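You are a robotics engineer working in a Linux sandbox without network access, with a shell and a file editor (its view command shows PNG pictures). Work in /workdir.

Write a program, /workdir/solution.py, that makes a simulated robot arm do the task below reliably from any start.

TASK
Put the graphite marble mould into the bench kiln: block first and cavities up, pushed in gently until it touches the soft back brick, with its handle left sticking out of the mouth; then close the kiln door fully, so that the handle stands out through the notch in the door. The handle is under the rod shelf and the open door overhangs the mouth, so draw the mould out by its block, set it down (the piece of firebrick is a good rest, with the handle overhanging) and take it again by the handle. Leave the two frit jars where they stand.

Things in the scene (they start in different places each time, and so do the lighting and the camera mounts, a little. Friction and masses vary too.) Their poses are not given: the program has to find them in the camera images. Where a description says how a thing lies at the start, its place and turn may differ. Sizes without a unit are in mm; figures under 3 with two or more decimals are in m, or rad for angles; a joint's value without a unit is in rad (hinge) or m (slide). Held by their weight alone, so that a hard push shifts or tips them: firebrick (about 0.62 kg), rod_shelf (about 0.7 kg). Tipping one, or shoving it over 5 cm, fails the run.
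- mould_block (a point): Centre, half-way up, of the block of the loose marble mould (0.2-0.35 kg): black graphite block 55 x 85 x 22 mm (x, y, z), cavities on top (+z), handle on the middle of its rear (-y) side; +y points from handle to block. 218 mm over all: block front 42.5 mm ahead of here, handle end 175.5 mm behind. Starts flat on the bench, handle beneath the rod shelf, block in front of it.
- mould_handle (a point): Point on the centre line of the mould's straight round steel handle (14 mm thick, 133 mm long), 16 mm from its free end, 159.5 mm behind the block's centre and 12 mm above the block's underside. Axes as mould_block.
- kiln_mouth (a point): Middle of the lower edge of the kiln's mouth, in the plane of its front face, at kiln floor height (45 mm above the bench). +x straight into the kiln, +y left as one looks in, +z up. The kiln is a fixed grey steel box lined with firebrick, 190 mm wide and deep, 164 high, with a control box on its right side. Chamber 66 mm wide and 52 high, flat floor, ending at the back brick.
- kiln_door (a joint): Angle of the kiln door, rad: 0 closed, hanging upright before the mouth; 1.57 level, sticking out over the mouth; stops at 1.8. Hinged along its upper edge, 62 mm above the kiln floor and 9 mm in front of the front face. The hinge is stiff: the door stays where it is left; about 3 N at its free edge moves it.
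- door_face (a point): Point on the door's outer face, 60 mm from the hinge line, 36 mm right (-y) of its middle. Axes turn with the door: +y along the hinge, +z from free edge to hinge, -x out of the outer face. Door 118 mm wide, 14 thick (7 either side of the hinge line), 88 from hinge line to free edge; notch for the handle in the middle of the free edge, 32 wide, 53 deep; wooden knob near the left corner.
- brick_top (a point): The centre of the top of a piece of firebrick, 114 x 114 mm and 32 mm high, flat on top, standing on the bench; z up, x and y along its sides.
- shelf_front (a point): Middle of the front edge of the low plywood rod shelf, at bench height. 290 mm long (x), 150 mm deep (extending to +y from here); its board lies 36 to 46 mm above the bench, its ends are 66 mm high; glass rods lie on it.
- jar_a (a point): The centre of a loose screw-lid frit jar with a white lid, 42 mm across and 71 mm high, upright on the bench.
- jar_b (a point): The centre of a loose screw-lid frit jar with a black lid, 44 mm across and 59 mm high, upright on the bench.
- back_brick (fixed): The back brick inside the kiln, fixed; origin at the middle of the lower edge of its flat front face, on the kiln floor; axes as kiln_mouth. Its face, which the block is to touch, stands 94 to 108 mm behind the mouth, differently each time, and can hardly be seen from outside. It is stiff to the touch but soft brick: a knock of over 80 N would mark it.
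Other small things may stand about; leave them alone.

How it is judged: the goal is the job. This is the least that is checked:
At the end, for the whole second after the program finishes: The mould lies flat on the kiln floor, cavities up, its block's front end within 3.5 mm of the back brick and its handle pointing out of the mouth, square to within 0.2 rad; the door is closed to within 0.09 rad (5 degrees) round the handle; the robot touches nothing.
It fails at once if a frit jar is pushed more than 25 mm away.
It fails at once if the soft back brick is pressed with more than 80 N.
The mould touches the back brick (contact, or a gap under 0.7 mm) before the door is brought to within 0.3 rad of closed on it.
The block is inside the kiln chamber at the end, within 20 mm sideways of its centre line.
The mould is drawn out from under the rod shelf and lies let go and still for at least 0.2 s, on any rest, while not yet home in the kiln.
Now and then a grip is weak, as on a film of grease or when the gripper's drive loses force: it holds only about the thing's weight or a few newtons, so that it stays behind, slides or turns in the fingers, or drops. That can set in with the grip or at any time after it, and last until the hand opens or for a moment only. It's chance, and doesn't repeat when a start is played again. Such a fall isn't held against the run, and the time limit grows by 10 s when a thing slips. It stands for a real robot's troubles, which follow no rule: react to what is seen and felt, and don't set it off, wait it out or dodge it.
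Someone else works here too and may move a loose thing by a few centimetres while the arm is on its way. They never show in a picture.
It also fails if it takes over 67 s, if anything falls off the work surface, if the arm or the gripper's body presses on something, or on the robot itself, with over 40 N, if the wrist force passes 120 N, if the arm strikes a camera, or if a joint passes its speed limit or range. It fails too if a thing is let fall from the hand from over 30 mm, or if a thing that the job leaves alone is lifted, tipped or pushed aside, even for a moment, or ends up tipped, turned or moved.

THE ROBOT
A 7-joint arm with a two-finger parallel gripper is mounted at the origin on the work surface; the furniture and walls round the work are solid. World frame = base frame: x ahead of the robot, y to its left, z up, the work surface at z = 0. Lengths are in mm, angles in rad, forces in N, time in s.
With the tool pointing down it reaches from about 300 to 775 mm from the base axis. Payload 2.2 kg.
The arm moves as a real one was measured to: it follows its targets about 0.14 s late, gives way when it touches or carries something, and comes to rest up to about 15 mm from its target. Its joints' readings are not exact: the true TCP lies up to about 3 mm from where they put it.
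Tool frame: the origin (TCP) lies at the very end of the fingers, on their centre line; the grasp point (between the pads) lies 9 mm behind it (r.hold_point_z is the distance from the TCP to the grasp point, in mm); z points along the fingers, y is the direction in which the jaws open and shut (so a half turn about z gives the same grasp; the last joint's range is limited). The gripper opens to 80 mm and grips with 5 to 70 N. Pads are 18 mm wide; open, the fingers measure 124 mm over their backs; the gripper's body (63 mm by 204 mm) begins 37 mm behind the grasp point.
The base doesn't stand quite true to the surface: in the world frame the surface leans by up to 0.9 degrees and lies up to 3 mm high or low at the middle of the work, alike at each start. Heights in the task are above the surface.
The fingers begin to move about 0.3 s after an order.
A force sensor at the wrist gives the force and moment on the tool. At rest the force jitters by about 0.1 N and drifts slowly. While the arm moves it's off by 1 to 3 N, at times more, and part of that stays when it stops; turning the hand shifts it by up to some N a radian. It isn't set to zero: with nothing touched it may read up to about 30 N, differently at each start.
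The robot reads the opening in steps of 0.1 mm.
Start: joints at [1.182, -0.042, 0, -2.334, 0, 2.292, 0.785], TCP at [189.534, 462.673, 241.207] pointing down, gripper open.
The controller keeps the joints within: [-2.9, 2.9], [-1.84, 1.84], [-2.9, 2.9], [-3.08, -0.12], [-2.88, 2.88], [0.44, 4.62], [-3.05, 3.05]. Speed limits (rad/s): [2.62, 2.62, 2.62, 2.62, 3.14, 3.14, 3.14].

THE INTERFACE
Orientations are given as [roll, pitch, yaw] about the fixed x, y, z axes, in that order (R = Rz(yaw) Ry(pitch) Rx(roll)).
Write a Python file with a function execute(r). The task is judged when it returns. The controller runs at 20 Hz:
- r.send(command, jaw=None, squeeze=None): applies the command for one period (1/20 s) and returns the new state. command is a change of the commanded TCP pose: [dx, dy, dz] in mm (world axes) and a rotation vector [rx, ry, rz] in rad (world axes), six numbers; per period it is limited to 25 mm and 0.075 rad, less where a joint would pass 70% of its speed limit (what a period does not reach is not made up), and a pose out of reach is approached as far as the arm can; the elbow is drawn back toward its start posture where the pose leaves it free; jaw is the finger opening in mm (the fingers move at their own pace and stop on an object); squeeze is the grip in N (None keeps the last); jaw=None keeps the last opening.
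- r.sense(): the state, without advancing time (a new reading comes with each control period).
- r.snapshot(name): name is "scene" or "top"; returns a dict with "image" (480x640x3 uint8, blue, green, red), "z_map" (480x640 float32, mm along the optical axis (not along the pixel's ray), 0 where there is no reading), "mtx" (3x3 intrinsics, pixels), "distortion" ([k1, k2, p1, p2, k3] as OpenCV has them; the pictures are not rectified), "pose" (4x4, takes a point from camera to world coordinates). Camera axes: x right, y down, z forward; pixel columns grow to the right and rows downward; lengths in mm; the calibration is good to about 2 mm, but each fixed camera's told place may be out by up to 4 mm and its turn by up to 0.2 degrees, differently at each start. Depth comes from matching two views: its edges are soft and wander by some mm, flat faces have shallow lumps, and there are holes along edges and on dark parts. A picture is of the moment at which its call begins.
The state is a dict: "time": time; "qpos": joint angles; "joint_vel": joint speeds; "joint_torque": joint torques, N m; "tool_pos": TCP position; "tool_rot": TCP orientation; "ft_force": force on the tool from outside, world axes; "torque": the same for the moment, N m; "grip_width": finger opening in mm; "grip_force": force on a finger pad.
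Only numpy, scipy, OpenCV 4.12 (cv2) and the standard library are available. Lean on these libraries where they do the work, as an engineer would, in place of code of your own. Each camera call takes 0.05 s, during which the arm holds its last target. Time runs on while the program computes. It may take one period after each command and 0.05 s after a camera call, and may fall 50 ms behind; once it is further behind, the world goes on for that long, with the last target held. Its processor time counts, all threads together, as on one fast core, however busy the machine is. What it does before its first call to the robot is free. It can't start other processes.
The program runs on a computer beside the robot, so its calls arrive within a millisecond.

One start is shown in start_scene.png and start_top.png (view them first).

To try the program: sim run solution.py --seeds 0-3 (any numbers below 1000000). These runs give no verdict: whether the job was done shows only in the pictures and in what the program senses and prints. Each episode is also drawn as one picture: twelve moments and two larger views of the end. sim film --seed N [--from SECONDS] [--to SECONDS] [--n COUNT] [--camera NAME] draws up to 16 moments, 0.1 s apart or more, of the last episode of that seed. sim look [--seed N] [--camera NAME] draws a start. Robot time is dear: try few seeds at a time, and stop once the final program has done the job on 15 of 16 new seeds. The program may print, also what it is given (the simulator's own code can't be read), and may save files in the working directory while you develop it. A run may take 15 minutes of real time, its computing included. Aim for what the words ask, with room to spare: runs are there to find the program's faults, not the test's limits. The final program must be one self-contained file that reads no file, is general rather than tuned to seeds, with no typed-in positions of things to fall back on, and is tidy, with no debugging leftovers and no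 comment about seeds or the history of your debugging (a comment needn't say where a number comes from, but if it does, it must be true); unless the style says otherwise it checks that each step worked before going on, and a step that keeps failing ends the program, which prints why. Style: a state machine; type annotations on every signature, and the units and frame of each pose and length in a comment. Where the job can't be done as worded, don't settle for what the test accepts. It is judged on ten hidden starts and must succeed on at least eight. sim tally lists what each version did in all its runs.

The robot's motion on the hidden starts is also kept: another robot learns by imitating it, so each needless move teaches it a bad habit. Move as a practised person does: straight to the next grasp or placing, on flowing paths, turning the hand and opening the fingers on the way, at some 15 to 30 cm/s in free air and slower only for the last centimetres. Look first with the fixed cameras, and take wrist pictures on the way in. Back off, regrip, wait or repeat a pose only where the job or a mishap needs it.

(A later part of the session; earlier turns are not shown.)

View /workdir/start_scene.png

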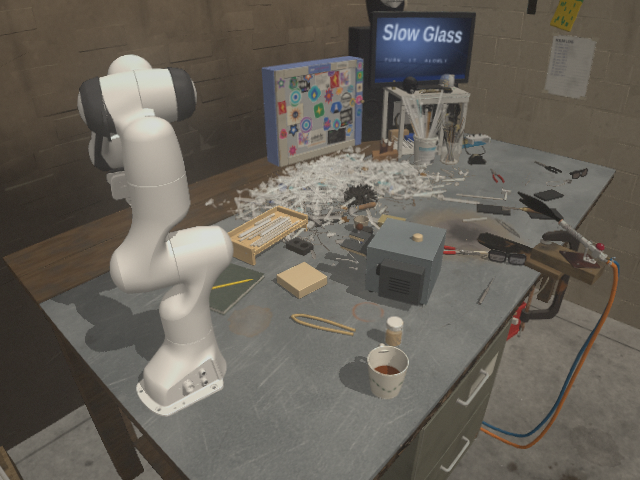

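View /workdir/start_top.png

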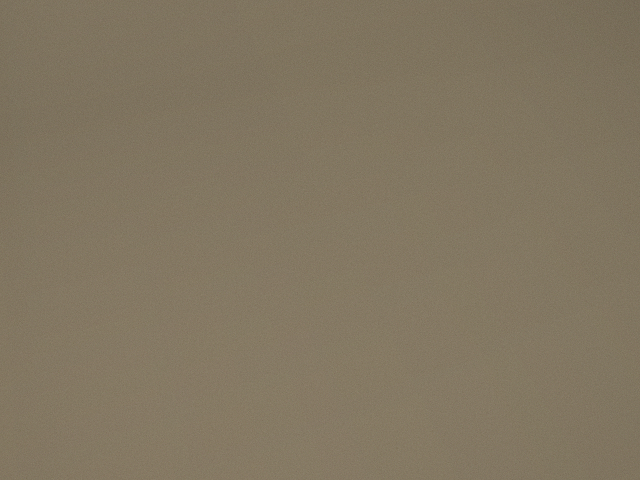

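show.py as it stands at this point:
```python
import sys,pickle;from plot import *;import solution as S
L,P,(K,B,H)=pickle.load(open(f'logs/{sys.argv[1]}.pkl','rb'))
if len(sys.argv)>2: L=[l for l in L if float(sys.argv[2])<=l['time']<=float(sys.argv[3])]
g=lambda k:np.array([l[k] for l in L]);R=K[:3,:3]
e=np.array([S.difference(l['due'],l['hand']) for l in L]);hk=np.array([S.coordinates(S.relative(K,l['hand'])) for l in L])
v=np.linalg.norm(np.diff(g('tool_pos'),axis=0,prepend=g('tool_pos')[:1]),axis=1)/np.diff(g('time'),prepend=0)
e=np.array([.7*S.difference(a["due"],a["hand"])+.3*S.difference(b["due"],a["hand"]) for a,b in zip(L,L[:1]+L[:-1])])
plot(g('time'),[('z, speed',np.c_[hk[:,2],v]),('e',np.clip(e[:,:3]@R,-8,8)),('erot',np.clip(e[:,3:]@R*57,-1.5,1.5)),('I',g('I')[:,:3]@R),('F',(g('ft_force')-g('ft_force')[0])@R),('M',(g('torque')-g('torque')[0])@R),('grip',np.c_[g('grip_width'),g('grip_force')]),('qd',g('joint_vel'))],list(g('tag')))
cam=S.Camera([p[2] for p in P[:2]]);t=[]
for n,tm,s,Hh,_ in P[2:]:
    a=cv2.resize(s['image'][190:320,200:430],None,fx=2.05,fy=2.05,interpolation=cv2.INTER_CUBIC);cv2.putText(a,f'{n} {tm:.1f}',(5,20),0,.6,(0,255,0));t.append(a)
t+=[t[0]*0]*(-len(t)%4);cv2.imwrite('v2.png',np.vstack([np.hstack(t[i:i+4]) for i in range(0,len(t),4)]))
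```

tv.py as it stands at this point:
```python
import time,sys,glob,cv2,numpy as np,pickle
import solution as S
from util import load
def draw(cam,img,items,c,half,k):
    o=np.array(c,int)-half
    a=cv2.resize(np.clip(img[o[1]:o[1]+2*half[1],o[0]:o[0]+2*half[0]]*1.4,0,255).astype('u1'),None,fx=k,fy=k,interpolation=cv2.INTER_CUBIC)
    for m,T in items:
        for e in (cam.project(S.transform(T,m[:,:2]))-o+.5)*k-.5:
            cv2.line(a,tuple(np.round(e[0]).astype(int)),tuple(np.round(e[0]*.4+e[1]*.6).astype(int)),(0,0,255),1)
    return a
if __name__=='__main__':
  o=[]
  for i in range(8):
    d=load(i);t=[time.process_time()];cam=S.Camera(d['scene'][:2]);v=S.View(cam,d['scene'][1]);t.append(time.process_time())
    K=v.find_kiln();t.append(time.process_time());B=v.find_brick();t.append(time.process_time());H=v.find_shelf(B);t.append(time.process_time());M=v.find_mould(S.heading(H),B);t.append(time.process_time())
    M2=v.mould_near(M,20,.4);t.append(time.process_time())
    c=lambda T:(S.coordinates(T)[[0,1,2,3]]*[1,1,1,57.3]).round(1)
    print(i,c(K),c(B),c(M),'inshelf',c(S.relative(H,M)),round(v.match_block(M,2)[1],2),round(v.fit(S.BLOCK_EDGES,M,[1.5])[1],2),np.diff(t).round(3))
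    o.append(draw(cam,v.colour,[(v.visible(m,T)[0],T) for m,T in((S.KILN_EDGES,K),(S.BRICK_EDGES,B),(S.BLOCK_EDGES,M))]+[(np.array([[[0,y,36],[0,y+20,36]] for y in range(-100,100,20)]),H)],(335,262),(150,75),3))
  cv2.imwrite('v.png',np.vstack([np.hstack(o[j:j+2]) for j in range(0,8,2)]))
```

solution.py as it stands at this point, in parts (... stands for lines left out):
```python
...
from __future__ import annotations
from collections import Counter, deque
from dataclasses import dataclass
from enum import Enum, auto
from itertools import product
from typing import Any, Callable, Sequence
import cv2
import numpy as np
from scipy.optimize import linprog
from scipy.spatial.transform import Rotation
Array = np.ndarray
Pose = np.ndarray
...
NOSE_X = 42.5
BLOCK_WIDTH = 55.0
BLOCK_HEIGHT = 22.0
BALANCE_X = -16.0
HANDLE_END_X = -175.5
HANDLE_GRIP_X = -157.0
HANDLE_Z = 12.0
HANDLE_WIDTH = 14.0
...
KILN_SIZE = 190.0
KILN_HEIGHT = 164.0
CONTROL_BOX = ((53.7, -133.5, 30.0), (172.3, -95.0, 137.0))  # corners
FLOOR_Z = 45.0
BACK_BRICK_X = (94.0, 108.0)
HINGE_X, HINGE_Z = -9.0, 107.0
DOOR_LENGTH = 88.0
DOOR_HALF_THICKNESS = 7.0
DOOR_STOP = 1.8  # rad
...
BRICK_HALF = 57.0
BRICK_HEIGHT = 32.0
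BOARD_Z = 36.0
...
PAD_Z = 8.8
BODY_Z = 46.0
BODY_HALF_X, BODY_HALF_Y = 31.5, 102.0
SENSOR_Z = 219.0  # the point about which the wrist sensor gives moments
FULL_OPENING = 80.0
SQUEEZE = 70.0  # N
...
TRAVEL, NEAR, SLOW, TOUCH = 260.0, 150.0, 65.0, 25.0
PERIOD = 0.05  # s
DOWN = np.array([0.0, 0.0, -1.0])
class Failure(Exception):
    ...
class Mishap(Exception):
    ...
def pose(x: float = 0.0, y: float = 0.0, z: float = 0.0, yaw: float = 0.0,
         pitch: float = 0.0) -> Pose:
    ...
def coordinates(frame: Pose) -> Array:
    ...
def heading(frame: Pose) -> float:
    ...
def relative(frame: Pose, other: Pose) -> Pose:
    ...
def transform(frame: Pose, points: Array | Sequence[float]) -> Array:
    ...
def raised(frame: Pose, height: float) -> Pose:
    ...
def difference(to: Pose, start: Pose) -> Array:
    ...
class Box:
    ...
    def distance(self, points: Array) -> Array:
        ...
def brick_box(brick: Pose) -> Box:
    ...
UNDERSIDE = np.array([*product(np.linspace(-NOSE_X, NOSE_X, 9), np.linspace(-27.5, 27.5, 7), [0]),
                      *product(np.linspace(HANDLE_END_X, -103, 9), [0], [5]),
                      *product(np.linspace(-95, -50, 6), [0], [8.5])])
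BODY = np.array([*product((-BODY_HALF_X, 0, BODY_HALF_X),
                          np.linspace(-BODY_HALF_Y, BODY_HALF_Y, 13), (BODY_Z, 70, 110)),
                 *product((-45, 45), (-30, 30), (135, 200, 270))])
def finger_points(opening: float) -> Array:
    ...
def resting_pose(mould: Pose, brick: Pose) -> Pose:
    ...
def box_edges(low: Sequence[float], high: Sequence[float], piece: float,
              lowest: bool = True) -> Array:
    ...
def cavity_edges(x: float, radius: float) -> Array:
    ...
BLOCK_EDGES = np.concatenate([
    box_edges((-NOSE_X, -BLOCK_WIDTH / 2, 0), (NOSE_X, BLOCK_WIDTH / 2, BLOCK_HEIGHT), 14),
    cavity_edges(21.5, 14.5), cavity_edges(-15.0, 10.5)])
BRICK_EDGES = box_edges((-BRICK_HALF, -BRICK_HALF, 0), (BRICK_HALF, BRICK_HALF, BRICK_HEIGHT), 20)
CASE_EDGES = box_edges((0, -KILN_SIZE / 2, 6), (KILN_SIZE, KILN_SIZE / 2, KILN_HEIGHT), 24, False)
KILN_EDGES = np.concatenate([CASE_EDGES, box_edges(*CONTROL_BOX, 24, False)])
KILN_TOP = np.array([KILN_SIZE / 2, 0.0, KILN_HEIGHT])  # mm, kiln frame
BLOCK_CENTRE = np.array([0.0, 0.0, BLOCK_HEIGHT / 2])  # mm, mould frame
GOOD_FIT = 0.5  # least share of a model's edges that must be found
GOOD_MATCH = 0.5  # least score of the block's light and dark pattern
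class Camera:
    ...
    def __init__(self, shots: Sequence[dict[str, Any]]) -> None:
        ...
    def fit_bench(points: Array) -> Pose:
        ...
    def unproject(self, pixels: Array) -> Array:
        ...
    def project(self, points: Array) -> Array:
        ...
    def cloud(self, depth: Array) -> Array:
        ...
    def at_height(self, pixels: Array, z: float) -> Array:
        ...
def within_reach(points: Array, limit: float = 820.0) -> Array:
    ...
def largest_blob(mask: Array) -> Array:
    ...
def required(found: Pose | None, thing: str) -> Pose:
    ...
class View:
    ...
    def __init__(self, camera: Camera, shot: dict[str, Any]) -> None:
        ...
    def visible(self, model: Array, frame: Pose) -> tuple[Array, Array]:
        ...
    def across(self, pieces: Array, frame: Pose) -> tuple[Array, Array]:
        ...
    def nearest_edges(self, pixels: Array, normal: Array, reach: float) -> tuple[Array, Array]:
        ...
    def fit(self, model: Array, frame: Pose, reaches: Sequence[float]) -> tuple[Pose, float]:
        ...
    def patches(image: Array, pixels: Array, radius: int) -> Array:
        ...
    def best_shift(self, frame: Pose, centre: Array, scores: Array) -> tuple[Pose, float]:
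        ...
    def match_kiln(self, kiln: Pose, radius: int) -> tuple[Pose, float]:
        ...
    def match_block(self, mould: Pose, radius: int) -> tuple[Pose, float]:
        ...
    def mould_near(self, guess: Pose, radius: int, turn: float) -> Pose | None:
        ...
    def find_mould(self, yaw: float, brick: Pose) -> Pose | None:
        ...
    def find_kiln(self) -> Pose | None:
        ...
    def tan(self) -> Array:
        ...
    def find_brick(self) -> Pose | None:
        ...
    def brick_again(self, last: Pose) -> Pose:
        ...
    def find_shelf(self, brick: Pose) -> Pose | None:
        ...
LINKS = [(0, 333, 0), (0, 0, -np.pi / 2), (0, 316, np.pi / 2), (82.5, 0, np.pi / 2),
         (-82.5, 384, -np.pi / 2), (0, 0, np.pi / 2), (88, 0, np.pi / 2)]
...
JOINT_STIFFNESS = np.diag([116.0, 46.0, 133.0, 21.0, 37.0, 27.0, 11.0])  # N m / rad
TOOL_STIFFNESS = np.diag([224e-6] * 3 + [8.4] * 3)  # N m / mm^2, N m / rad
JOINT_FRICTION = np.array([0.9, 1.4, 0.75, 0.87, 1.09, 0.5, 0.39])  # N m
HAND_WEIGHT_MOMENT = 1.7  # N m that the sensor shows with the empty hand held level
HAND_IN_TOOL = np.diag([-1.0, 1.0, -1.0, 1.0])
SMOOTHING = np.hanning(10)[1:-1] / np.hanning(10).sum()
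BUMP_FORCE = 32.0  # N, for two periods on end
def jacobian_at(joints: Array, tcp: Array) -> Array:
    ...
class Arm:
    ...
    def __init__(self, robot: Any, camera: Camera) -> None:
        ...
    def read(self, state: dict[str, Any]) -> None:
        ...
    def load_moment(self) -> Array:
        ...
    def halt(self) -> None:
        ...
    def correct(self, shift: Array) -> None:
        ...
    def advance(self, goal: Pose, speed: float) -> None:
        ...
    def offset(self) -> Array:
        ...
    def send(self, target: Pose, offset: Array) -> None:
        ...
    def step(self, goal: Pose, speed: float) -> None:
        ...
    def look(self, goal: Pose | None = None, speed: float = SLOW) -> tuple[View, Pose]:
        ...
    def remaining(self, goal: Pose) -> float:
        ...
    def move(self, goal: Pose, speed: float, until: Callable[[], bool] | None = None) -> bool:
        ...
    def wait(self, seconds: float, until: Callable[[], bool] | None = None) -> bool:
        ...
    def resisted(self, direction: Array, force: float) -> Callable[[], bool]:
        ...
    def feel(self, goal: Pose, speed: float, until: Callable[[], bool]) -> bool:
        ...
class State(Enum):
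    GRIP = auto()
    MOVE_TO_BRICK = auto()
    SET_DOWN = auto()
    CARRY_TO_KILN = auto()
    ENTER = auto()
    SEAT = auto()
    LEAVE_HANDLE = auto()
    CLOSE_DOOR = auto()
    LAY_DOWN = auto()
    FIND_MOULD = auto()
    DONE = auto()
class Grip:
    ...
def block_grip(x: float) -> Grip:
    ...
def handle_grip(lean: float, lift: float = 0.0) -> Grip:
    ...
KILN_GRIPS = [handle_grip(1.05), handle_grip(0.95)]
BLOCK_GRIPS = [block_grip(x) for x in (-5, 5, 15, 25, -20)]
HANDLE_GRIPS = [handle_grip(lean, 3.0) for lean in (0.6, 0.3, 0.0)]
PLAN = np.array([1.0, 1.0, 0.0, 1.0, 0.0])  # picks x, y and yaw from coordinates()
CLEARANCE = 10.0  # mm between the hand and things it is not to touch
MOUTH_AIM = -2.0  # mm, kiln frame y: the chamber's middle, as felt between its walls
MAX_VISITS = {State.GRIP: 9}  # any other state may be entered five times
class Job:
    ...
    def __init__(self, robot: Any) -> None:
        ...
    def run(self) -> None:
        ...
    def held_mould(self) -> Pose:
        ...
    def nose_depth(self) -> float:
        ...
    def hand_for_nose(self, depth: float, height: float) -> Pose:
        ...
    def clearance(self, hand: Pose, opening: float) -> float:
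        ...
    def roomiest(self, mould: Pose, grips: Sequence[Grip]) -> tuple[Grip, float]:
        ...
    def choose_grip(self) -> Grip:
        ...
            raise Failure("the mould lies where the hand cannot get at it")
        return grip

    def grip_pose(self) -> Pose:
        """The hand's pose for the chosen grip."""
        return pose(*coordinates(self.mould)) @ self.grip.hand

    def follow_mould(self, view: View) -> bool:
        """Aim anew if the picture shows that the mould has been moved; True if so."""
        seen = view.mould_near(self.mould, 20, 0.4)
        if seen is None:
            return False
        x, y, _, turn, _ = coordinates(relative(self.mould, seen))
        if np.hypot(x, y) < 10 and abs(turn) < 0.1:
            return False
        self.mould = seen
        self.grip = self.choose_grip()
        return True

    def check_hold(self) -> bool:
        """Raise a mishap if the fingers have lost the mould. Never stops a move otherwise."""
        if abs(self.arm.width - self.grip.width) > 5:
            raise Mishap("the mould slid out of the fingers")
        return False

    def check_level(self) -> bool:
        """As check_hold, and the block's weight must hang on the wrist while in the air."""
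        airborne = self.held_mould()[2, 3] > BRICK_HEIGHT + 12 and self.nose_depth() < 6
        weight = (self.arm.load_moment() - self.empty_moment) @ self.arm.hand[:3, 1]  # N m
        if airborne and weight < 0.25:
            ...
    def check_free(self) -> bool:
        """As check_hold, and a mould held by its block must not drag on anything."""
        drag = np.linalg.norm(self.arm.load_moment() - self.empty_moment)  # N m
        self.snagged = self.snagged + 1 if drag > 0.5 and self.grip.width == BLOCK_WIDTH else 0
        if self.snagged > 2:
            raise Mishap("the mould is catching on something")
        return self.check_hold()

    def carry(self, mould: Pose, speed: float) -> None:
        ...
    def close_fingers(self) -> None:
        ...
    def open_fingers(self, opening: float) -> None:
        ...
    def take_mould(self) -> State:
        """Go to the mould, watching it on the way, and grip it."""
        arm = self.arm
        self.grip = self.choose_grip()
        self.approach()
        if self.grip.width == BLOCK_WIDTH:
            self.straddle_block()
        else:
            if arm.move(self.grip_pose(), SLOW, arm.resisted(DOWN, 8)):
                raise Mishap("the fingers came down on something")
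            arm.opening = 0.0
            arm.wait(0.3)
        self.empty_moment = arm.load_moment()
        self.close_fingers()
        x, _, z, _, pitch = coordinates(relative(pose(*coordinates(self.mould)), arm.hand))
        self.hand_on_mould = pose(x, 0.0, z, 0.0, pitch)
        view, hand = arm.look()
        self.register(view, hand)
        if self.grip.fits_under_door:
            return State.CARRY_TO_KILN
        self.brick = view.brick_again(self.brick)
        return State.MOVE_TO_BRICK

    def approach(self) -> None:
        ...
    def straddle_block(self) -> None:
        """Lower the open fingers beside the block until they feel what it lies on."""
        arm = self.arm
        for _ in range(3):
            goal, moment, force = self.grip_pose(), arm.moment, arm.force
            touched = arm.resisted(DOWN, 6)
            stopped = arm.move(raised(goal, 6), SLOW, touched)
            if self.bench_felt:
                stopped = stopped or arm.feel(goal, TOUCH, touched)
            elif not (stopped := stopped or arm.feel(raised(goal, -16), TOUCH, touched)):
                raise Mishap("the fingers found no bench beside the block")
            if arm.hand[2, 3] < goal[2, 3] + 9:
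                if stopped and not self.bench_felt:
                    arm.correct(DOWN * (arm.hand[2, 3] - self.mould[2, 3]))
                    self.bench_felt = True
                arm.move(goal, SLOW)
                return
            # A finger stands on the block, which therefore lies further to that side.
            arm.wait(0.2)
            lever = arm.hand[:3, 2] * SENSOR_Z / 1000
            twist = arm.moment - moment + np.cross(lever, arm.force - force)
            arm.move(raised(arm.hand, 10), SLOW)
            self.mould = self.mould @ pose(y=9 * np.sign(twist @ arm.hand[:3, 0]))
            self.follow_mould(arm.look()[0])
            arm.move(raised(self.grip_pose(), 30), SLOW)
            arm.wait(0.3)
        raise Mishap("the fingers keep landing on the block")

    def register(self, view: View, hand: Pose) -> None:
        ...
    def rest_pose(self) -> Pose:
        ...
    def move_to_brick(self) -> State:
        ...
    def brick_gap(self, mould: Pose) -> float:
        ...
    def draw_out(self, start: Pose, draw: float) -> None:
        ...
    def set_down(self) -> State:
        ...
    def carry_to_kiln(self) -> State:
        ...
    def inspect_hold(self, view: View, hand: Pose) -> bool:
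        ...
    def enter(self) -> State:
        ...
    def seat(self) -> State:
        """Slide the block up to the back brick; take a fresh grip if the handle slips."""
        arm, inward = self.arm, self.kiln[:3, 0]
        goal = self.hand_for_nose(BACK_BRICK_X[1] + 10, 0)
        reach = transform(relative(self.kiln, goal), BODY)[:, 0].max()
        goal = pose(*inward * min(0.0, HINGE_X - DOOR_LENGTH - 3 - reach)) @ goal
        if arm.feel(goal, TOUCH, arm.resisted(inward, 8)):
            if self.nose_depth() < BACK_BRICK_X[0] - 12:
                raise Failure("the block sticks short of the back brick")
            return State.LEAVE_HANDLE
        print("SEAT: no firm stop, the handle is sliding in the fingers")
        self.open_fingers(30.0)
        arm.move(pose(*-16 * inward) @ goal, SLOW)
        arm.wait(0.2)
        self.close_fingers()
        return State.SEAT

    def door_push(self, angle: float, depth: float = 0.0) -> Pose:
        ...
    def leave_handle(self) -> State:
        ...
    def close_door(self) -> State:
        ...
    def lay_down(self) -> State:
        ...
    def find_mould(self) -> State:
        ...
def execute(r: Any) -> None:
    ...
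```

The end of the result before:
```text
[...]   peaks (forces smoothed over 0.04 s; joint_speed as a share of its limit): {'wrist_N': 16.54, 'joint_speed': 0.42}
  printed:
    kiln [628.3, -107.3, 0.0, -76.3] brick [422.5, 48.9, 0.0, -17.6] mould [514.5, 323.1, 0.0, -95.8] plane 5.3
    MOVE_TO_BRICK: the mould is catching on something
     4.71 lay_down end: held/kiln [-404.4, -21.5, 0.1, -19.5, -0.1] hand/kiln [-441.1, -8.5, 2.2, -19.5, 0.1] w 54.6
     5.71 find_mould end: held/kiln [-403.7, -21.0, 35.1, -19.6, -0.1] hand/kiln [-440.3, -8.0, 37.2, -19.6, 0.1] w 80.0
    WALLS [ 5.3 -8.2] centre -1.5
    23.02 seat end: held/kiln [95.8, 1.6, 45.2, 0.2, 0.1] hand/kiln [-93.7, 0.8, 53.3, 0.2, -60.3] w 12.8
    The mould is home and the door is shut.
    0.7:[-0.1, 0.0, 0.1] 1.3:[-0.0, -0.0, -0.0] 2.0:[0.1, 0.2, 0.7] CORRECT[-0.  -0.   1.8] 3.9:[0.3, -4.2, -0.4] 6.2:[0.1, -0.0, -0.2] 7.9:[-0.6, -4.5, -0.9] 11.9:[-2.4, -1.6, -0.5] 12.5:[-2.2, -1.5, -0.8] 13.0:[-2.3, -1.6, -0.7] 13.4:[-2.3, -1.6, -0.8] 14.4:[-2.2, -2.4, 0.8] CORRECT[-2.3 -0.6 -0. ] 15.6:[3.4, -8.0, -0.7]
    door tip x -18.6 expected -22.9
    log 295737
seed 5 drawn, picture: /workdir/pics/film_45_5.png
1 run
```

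```bash
cd /workdir; python3 show.py 1460752 6 26; python3 - <<'E'
import pickle,numpy as np,cv2,solution as S
from tv import draw
L,P,(K,B,H)=pickle.load(open('logs/1460752.pkl','rb'))
print([(round(l['time'],1),round(l['grip_width'],1)) for l in L if 7.5<l['time']<11.5][::5])
cam=S.Camera([p[2] for p in P[:2]]);o=[]
for n,t,s,h,b in P[2:]:
    if 11<t<14.5 or 18<t<21:
        v=S.View(cam,s);M=v.find_mould(S.heading(K),B)
        o.append(draw(cam,v.colour,[(v.visible(S.BLOCK_EDGES,M)[0],M),(np.array([[[-175+i,0,12],[-165+i,0,12]] for i in range(0,130,10)]),M)],cam.project(S.transform(M,[-60,0,12])),(45,30),7))
o+=[o[0]*0]*(-len(o)%3);cv2.imwrite('v2.png',np.vstack([np.hstack(o[i:i+3]) for i in range(0,len(o),3)]))
E
```

View /workdir/v2.png

View /workdir/v.png

```text
[(7.5, 80.0), (7.8, 69.2), (8.0, 55.0), (8.3, 55.0), (8.6, 55.0), (8.8, 55.0), (9.1, 55.0), (9.3, 55.0), (9.6, 55.0), (9.8, 55.0), (10.1, 55.0), (10.3, 55.0), (10.6, 55.0), (10.8, 55.0), (11.1, 55.0), (11.3, 75.7)]
```

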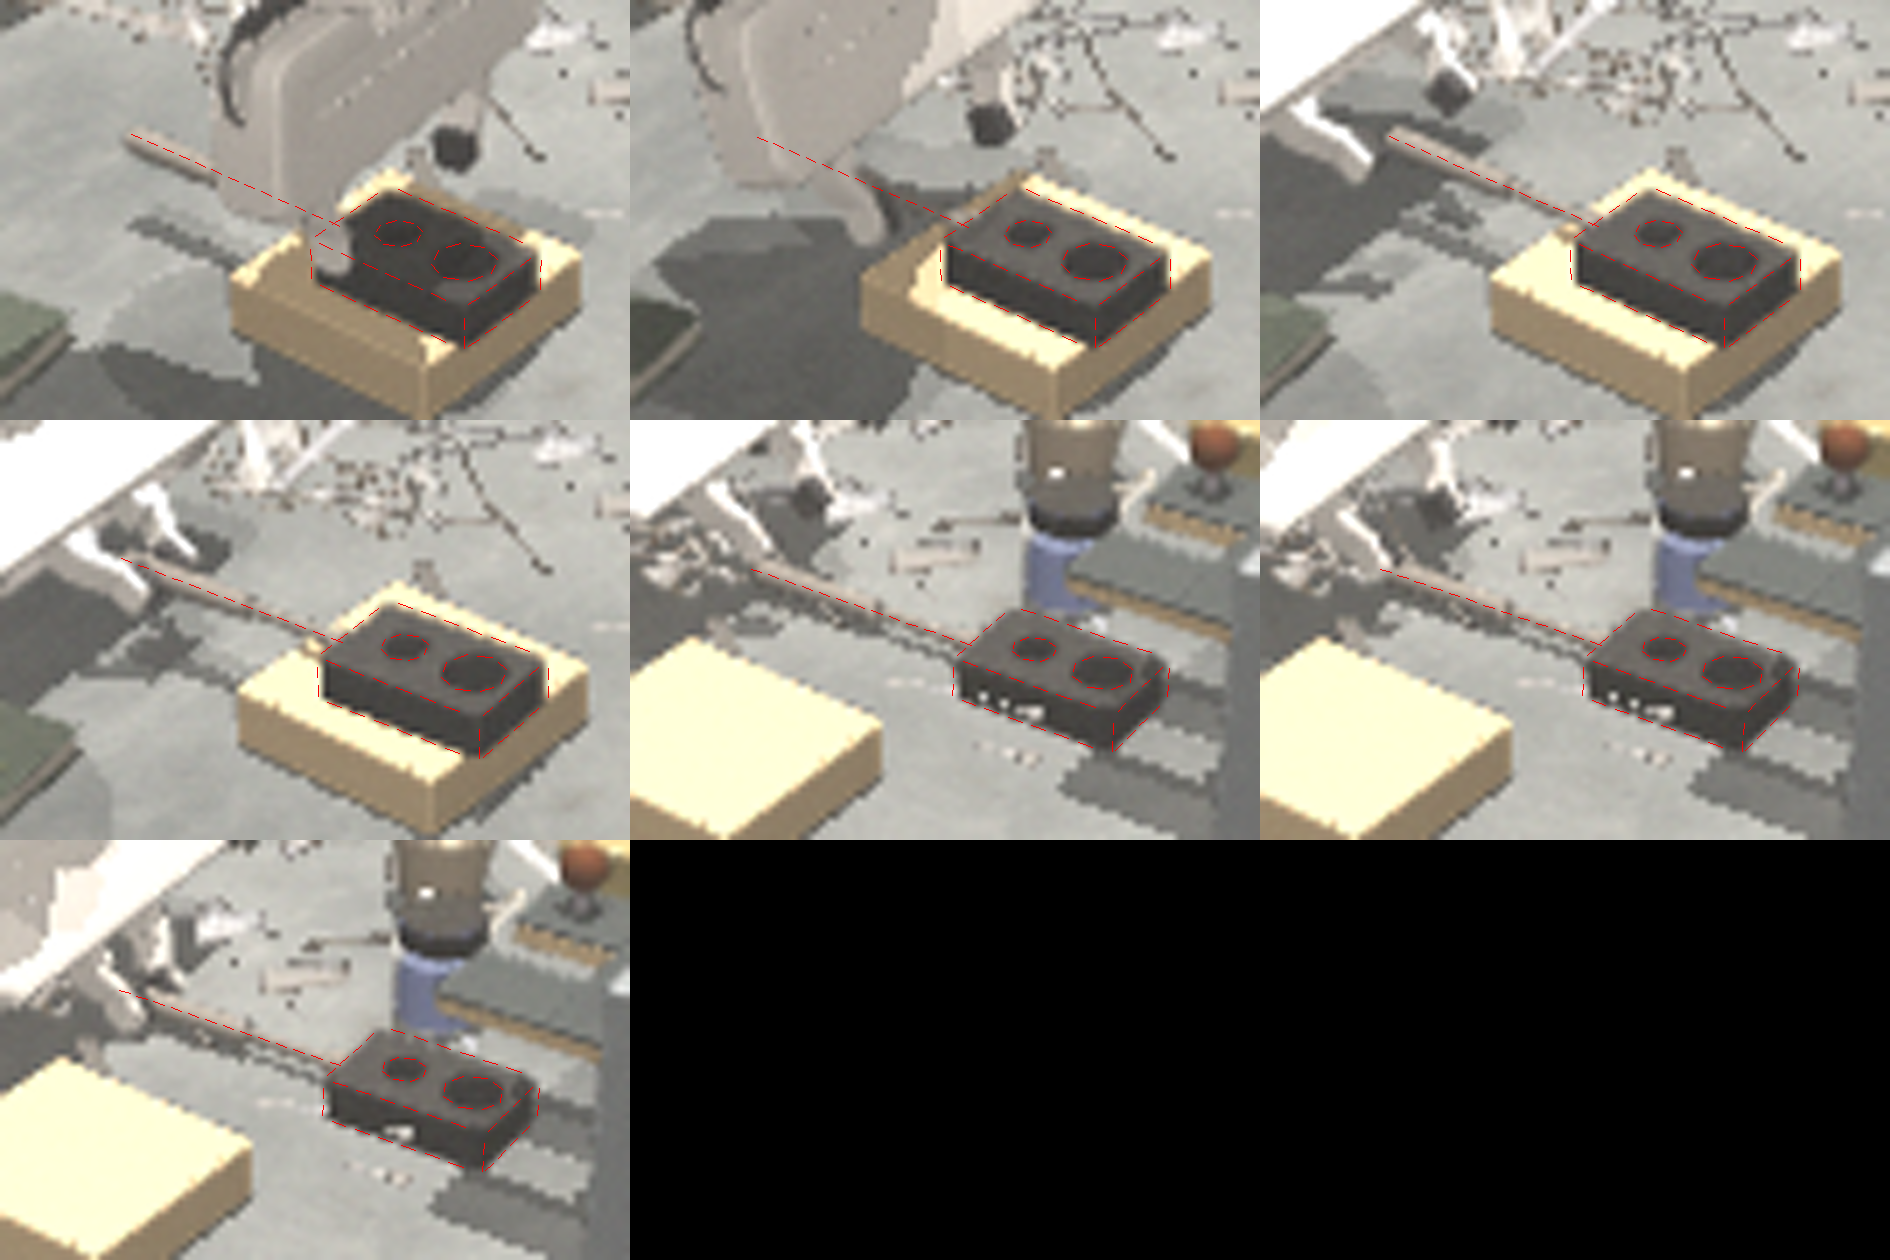

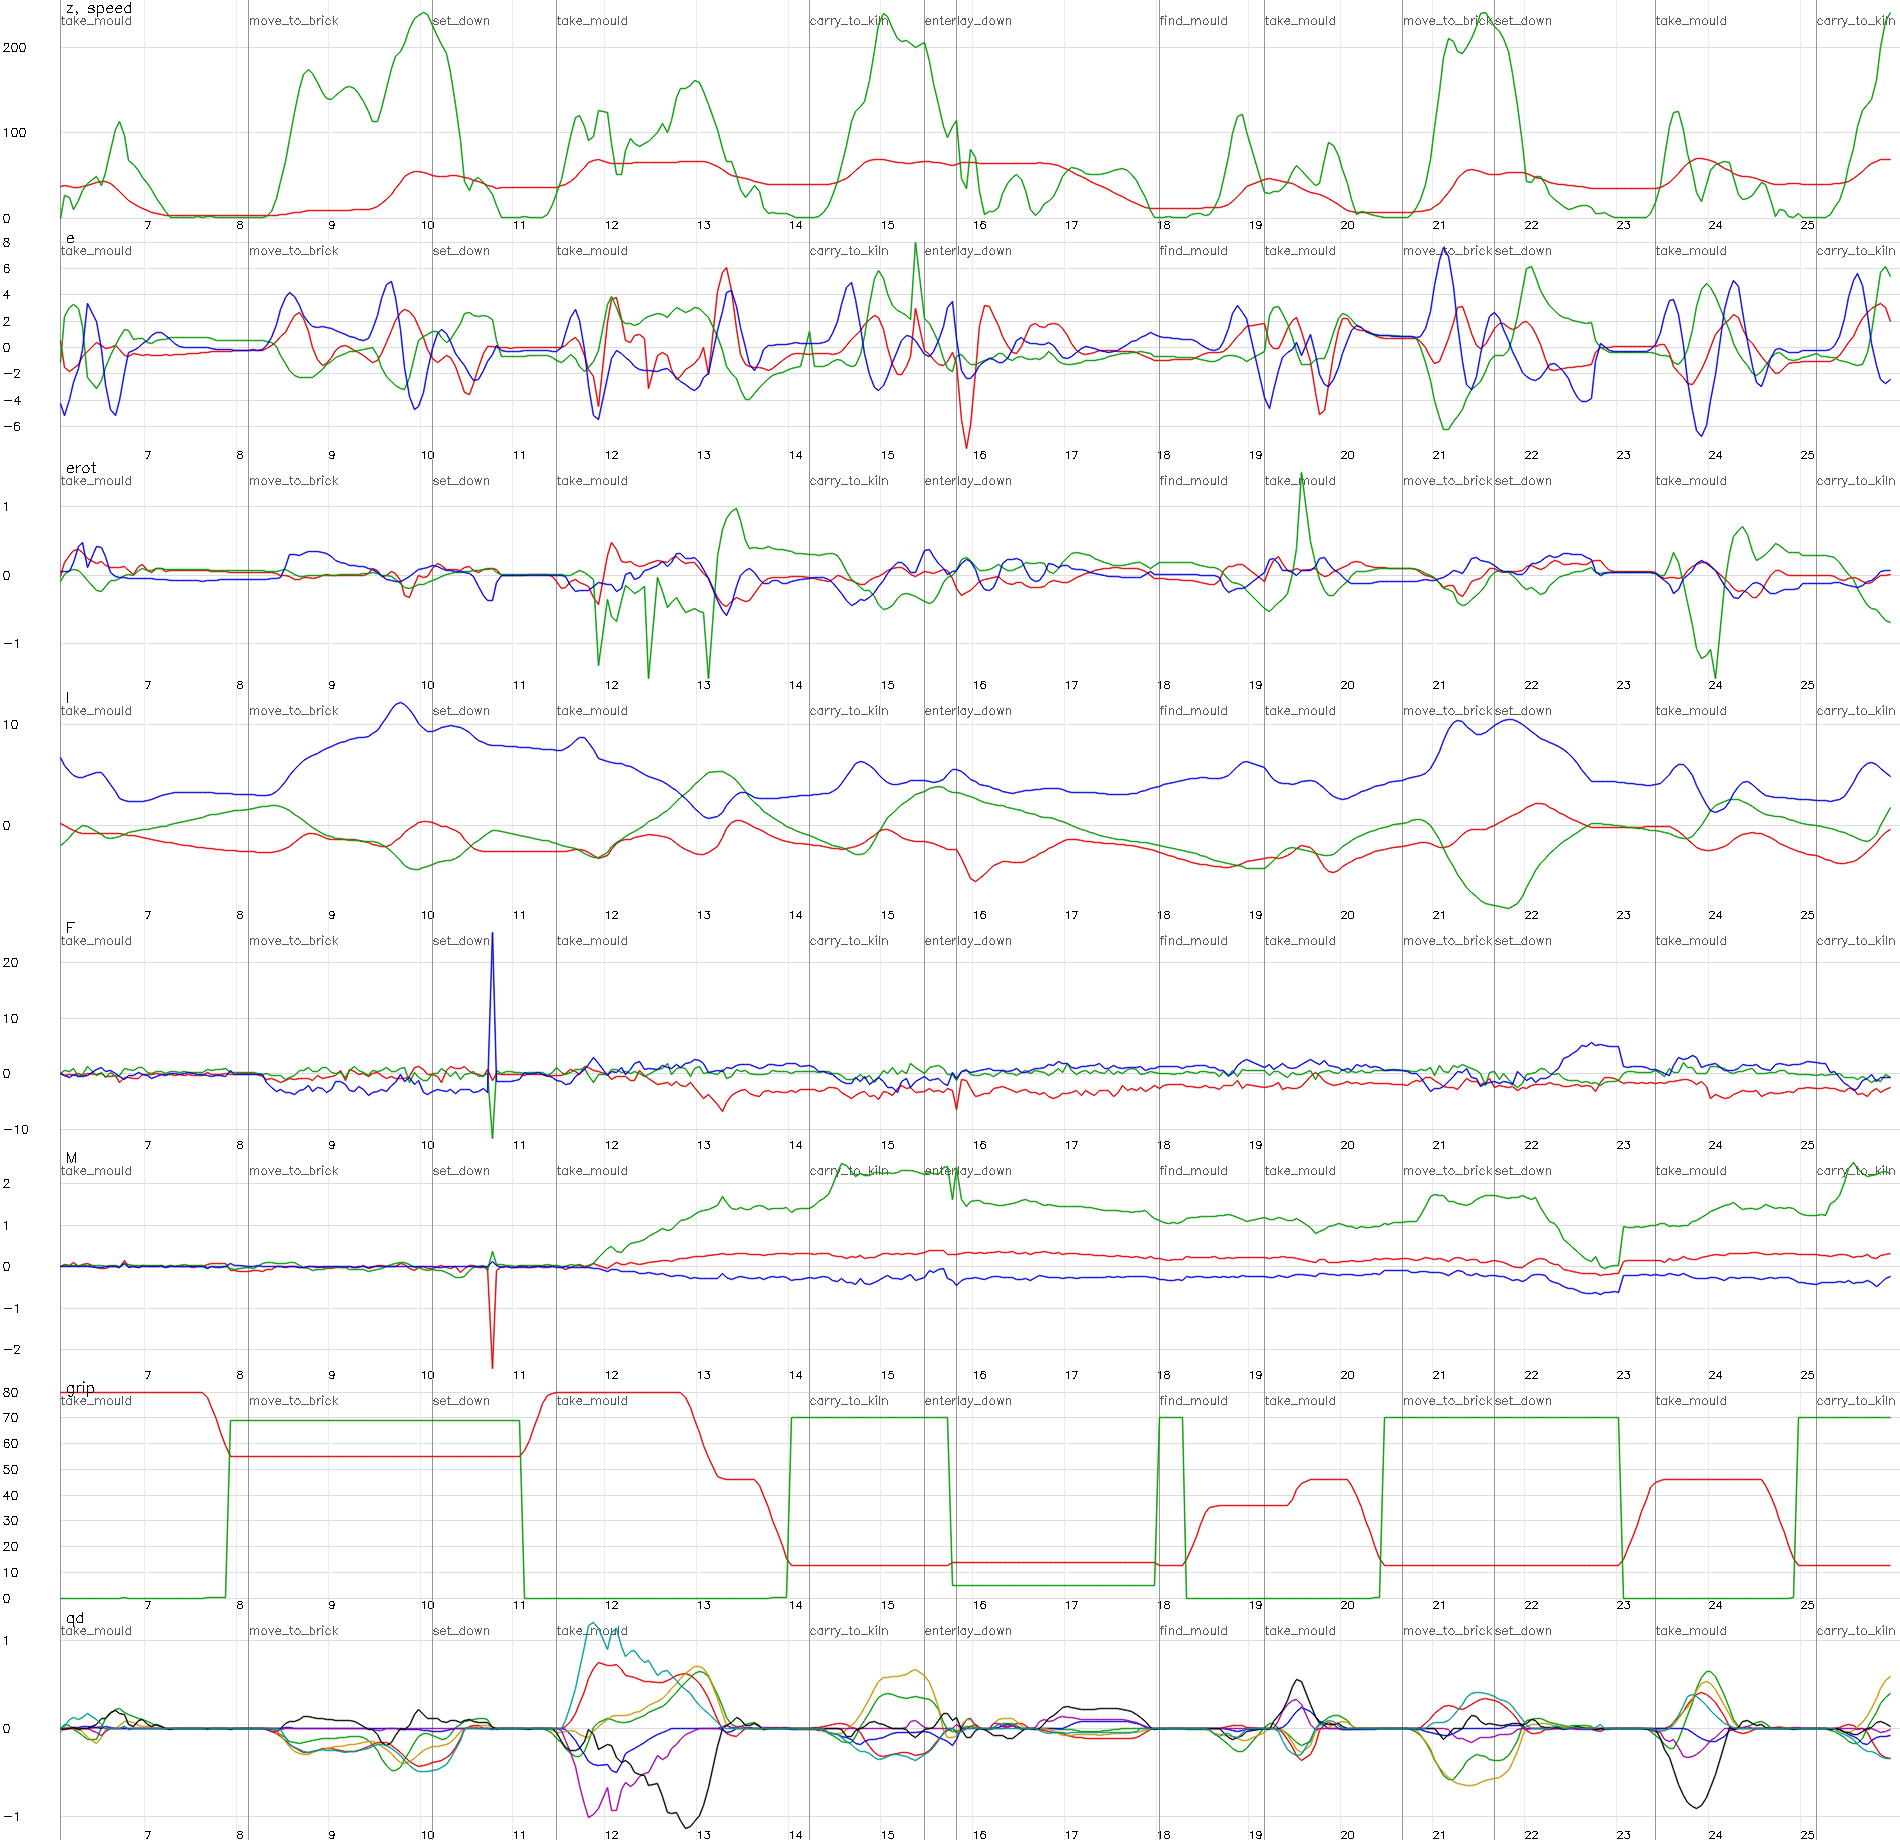

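```bash
cd /workdir; python3 - <<'E'
exec(open('ed.py').read())
between("    def follow_mould","    def check_hold",'''    def follow_mould(self, view: View) -> bool:
        """Aim anew if the picture shows the mould moved or turned; True if by much.

        A mould that the hand has set down is known better than the camera can place it,
        so the handle grips allow for a larger difference.
        """
        seen, before = view.mould_near(self.mould, 20, 0.4), self.grip_pose()
        if seen is None:
            return False
        x, y, _, turn, _ = coordinates(relative(self.mould, seen))
        if np.hypot(x, y) > (5 if self.grip.width == BLOCK_WIDTH else 13):
            self.mould = seen
            self.grip = self.choose_grip()
        elif abs(turn) > 0.035:
            self.mould = self.mould @ pose(yaw=turn)
        return bool(np.linalg.norm(difference(self.grip_pose(), before)[:3]) > 8)

''')
rep('''        self.empty_moment = arm.load_moment()
        self.close_fingers()''','''        self.close_fingers()''')
rep('''            arm.wait(0.3)
        self.close_fingers()''','''            arm.wait(0.3)
            self.empty_moment = arm.load_moment()
        self.close_fingers()''')
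rep('''            stopped = arm.move(raised(goal, 6), SLOW, touched)
''','''            stopped = arm.move(raised(goal, 6), SLOW, touched)
            self.empty_moment = arm.load_moment()
''')
between("            arm.move(raised(arm.hand, 10), SLOW)\n            self.mould = self.mould @",'        raise Mishap("the fingers keep landing','''            arm.move(raised(goal, 35), SLOW)
            arm.wait(0.3)
            if not self.follow_mould(arm.look()[0]):
                arm.correct(-8 * np.sign(twist @ arm.hand[:3, 0]) * arm.hand[:3, 1])
            arm.move(raised(self.grip_pose(), 35), SLOW)
            arm.wait(0.2)
''')
rep('''        self.snagged = self.snagged + 1 if drag > 0.5 and self.grip.width == BLOCK_WIDTH else 0
''','''        lifted = self.held_mould()[2, 3] > self.mould[2, 3] + 2
        dragging = lifted and drag > 0.5 and self.grip.width == BLOCK_WIDTH
        self.snagged = self.snagged + 1 if dragging else 0
''')
save()
E
cat > shift.txt <<'E'
_init2=Job.__init__
def init2(self,r):
    _init2(self,r);self.aim=9.;self.arm.correct(self.mould[:3,1]*14)
Job.__init__=init2
E
cat > mk.sh <<'E'
cat solution.py harness.txt $2 > dev.py; echo "FAULTS=$1" >> dev.py; cat fault.txt >> dev.py
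E
sh mk.sh "[('move_to_brick',1,1.95,.4,3)]" wall.txt; sim run dev.py --seeds 6
sh mk.sh "[('seat',1,0,50,.5)]" shift.txt; sim run dev.py --seeds 7
sh mk.sh "[('move_to_brick',1,1.75,.4,3),('enter',1,1.4,50,'weak')]"; sim run dev.py --seeds 8
```

```text
seed 6: ran (29.25 s, 0.3 s of it while the program computed)
  peaks (forces smoothed over 0.04 s; joint_speed as a share of its limit): {'wrist_N': 21.06, 'joint_speed': 0.43}
  printed:
    kiln [647.2, -96.1, 0.0, -74.3] brick [437.1, 66.6, 0.0, 87.3] mould [539.2, 298.0, 0.0, -70.9] plane 9.8
     6.18 INJECT move_to_brick 3 nose -193
     8.18 find_mould end: held/kiln [-140.0, -161.6, 105.8, 0.3, -0.1] hand/kiln [-177.9, -161.8, 108.0, 0.3, -0.0] w 80.0
    WALLS [ 6.3 -7. ] centre -0.4
    SEAT: no firm stop, the handle is sliding in the fingers
    21.95 seat end: held/kiln [95.9, 2.5, 45.3, 0.4, -0.2] hand/kiln [-95.9, 1.1, 50.9, 0.4, -54.9] w 12.7
    22.50 seat end: held/kiln [96.4, 2.8, 44.5, 0.4, -0.1] hand/kiln [-95.3, 1.5, 50.7, 0.4, -54.8] w 12.7
    The mould is home and the door is shut.
    0.7:[-0.1, -0.1, -0.5] 1.3:[-0.0, -0.1, -0.2] 1.8:[0.1, -0.1, -0.4] 2.1:[-0.2, 0.4, -1.3] CORRECT[-0.  -0.   8.3] 4.2:None 8.9:[-0.3, -0.0, 0.0] 9.4:[-0.2, -0.6, 0.5] 10.0:[-0.2, -0.6, 0.0] 10.3:[-0.3, -0.6, 0.0] 11.3:[-0.7, -3.0, 1.2] CORRECT[-3.  -0.4 -0. ] 12.4:[3.1, -7.5, -0.2]
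    door tip x -19.8 expected -22.9
    log 664806
seed 6 drawn, picture: /workdir/pics/film_46_6.png
1 run
seed 7: ran (31.91 s, 0.16 s of it while the program computed)
  peaks (forces smoothed over 0.04 s; joint_speed as a share of its limit): {'wrist_N': 18.22, 'joint_speed': 0.41}
  printed:
    kiln [610.0, -92.5, 0.0, -78.1] brick [445.4, 77.7, 0.0, 20.1] mould [452.0, 312.0, 0.0, -87.2] plane 1.0
    ENTER: the block was stopped at 9 mm
    ENTER: the block was stopped at 9 mm
    21.06 INJECT seat 0.5 nose 67
    SEAT: no firm stop, the handle is sliding in the fingers
    24.21 seat end: held/kiln [98.6, 1.7, 44.4, 0.3, -0.2] hand/kiln [-91.1, 0.6, 51.3, 0.3, -60.6] w 12.8
    25.01 seat end: held/kiln [105.7, 0.3, 43.7, -0.0, 0.0] hand/kiln [-83.9, 0.3, 51.3, -0.0, -60.4] w 12.8
    The mould is home and the door is shut.
    CORRECT[14.   0.7  0. ] 0.8:[0.0, 0.0, 0.1] 1.3:[0.1, 0.2, -0.2] 1.9:[0.2, -0.0, 0.4] 3.0:[-0.5, 1.2, 0.8] CORRECT[-8.  -0.4  0. ] CORRECT[ 0.   0.  -0.4] 5.3:None 9.2:[-2.0, -6.4, -0.0] 9.7:[-2.3, -6.9, 1.0] 10.5:[-2.3, -6.9, 0.8] 11.5:[-2.2, -7.7, -0.0] CORRECT[-7.5 -1.6 -0. ] 12.6:[4.6, -6.8, -1.8] 15.4:[4.7, -7.4, -1.8] 18.5:[4.2, -7.2, -2.4]
    door tip x -17.2 expected -22.9
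    log 349774
seed 7 drawn, picture: /workdir/pics/film_47_7.png
1 run
seed 8: ran (22.22 s, 0.37 s of it while the program computed)
  peaks (forces smoothed over 0.04 s; joint_speed as a share of its limit): {'wrist_N': 19.71, 'joint_speed': 0.49}
  printed:
    kiln [623.7, -95.8, 0.0, -65.1] brick [449.1, 64.0, 0.0, 6.3] mould [509.4, 350.6, 0.0, -84.8] plane 2.0
     5.72 INJECT move_to_brick 3 nose -244
     7.77 find_mould end: held/kiln [-156.8, -92.9, 104.1, 0.2, 0.2] hand/kiln [-205.8, -93.1, 106.3, 0.2, 0.4] w 80.0
    13.27 INJECT enter weak nose 11
    15.52 seat end: held/kiln [105.6, 0.4, 44.3, 0.3, 0.2] hand/kiln [-85.9, -0.8, 52.5, 0.3, -60.2] w 13.9
    The mould is home and the door is shut.
    0.8:[0.2, 0.1, -0.2] 1.4:[0.2, 0.1, 0.1] 2.1:[-0.5, 0.3, 0.3] CORRECT[-0.  -0.   1.1] 3.9:None 8.5:[0.0, -0.1, 0.4] 9.0:[0.3, -0.1, 0.1] 9.6:[0.0, -0.2, 0.3] 10.0:[0.1, -0.2, 0.2] 11.0:[-0.1, 1.4, -1.4] CORRECT[1.3 0.4 0. ] 11.8:[2.4, -8.2, -2.3]
    door tip x -20.6 expected -22.9
    log 21541
seed 8 drawn, picture: /workdir/pics/film_48_8.png
1 run
```

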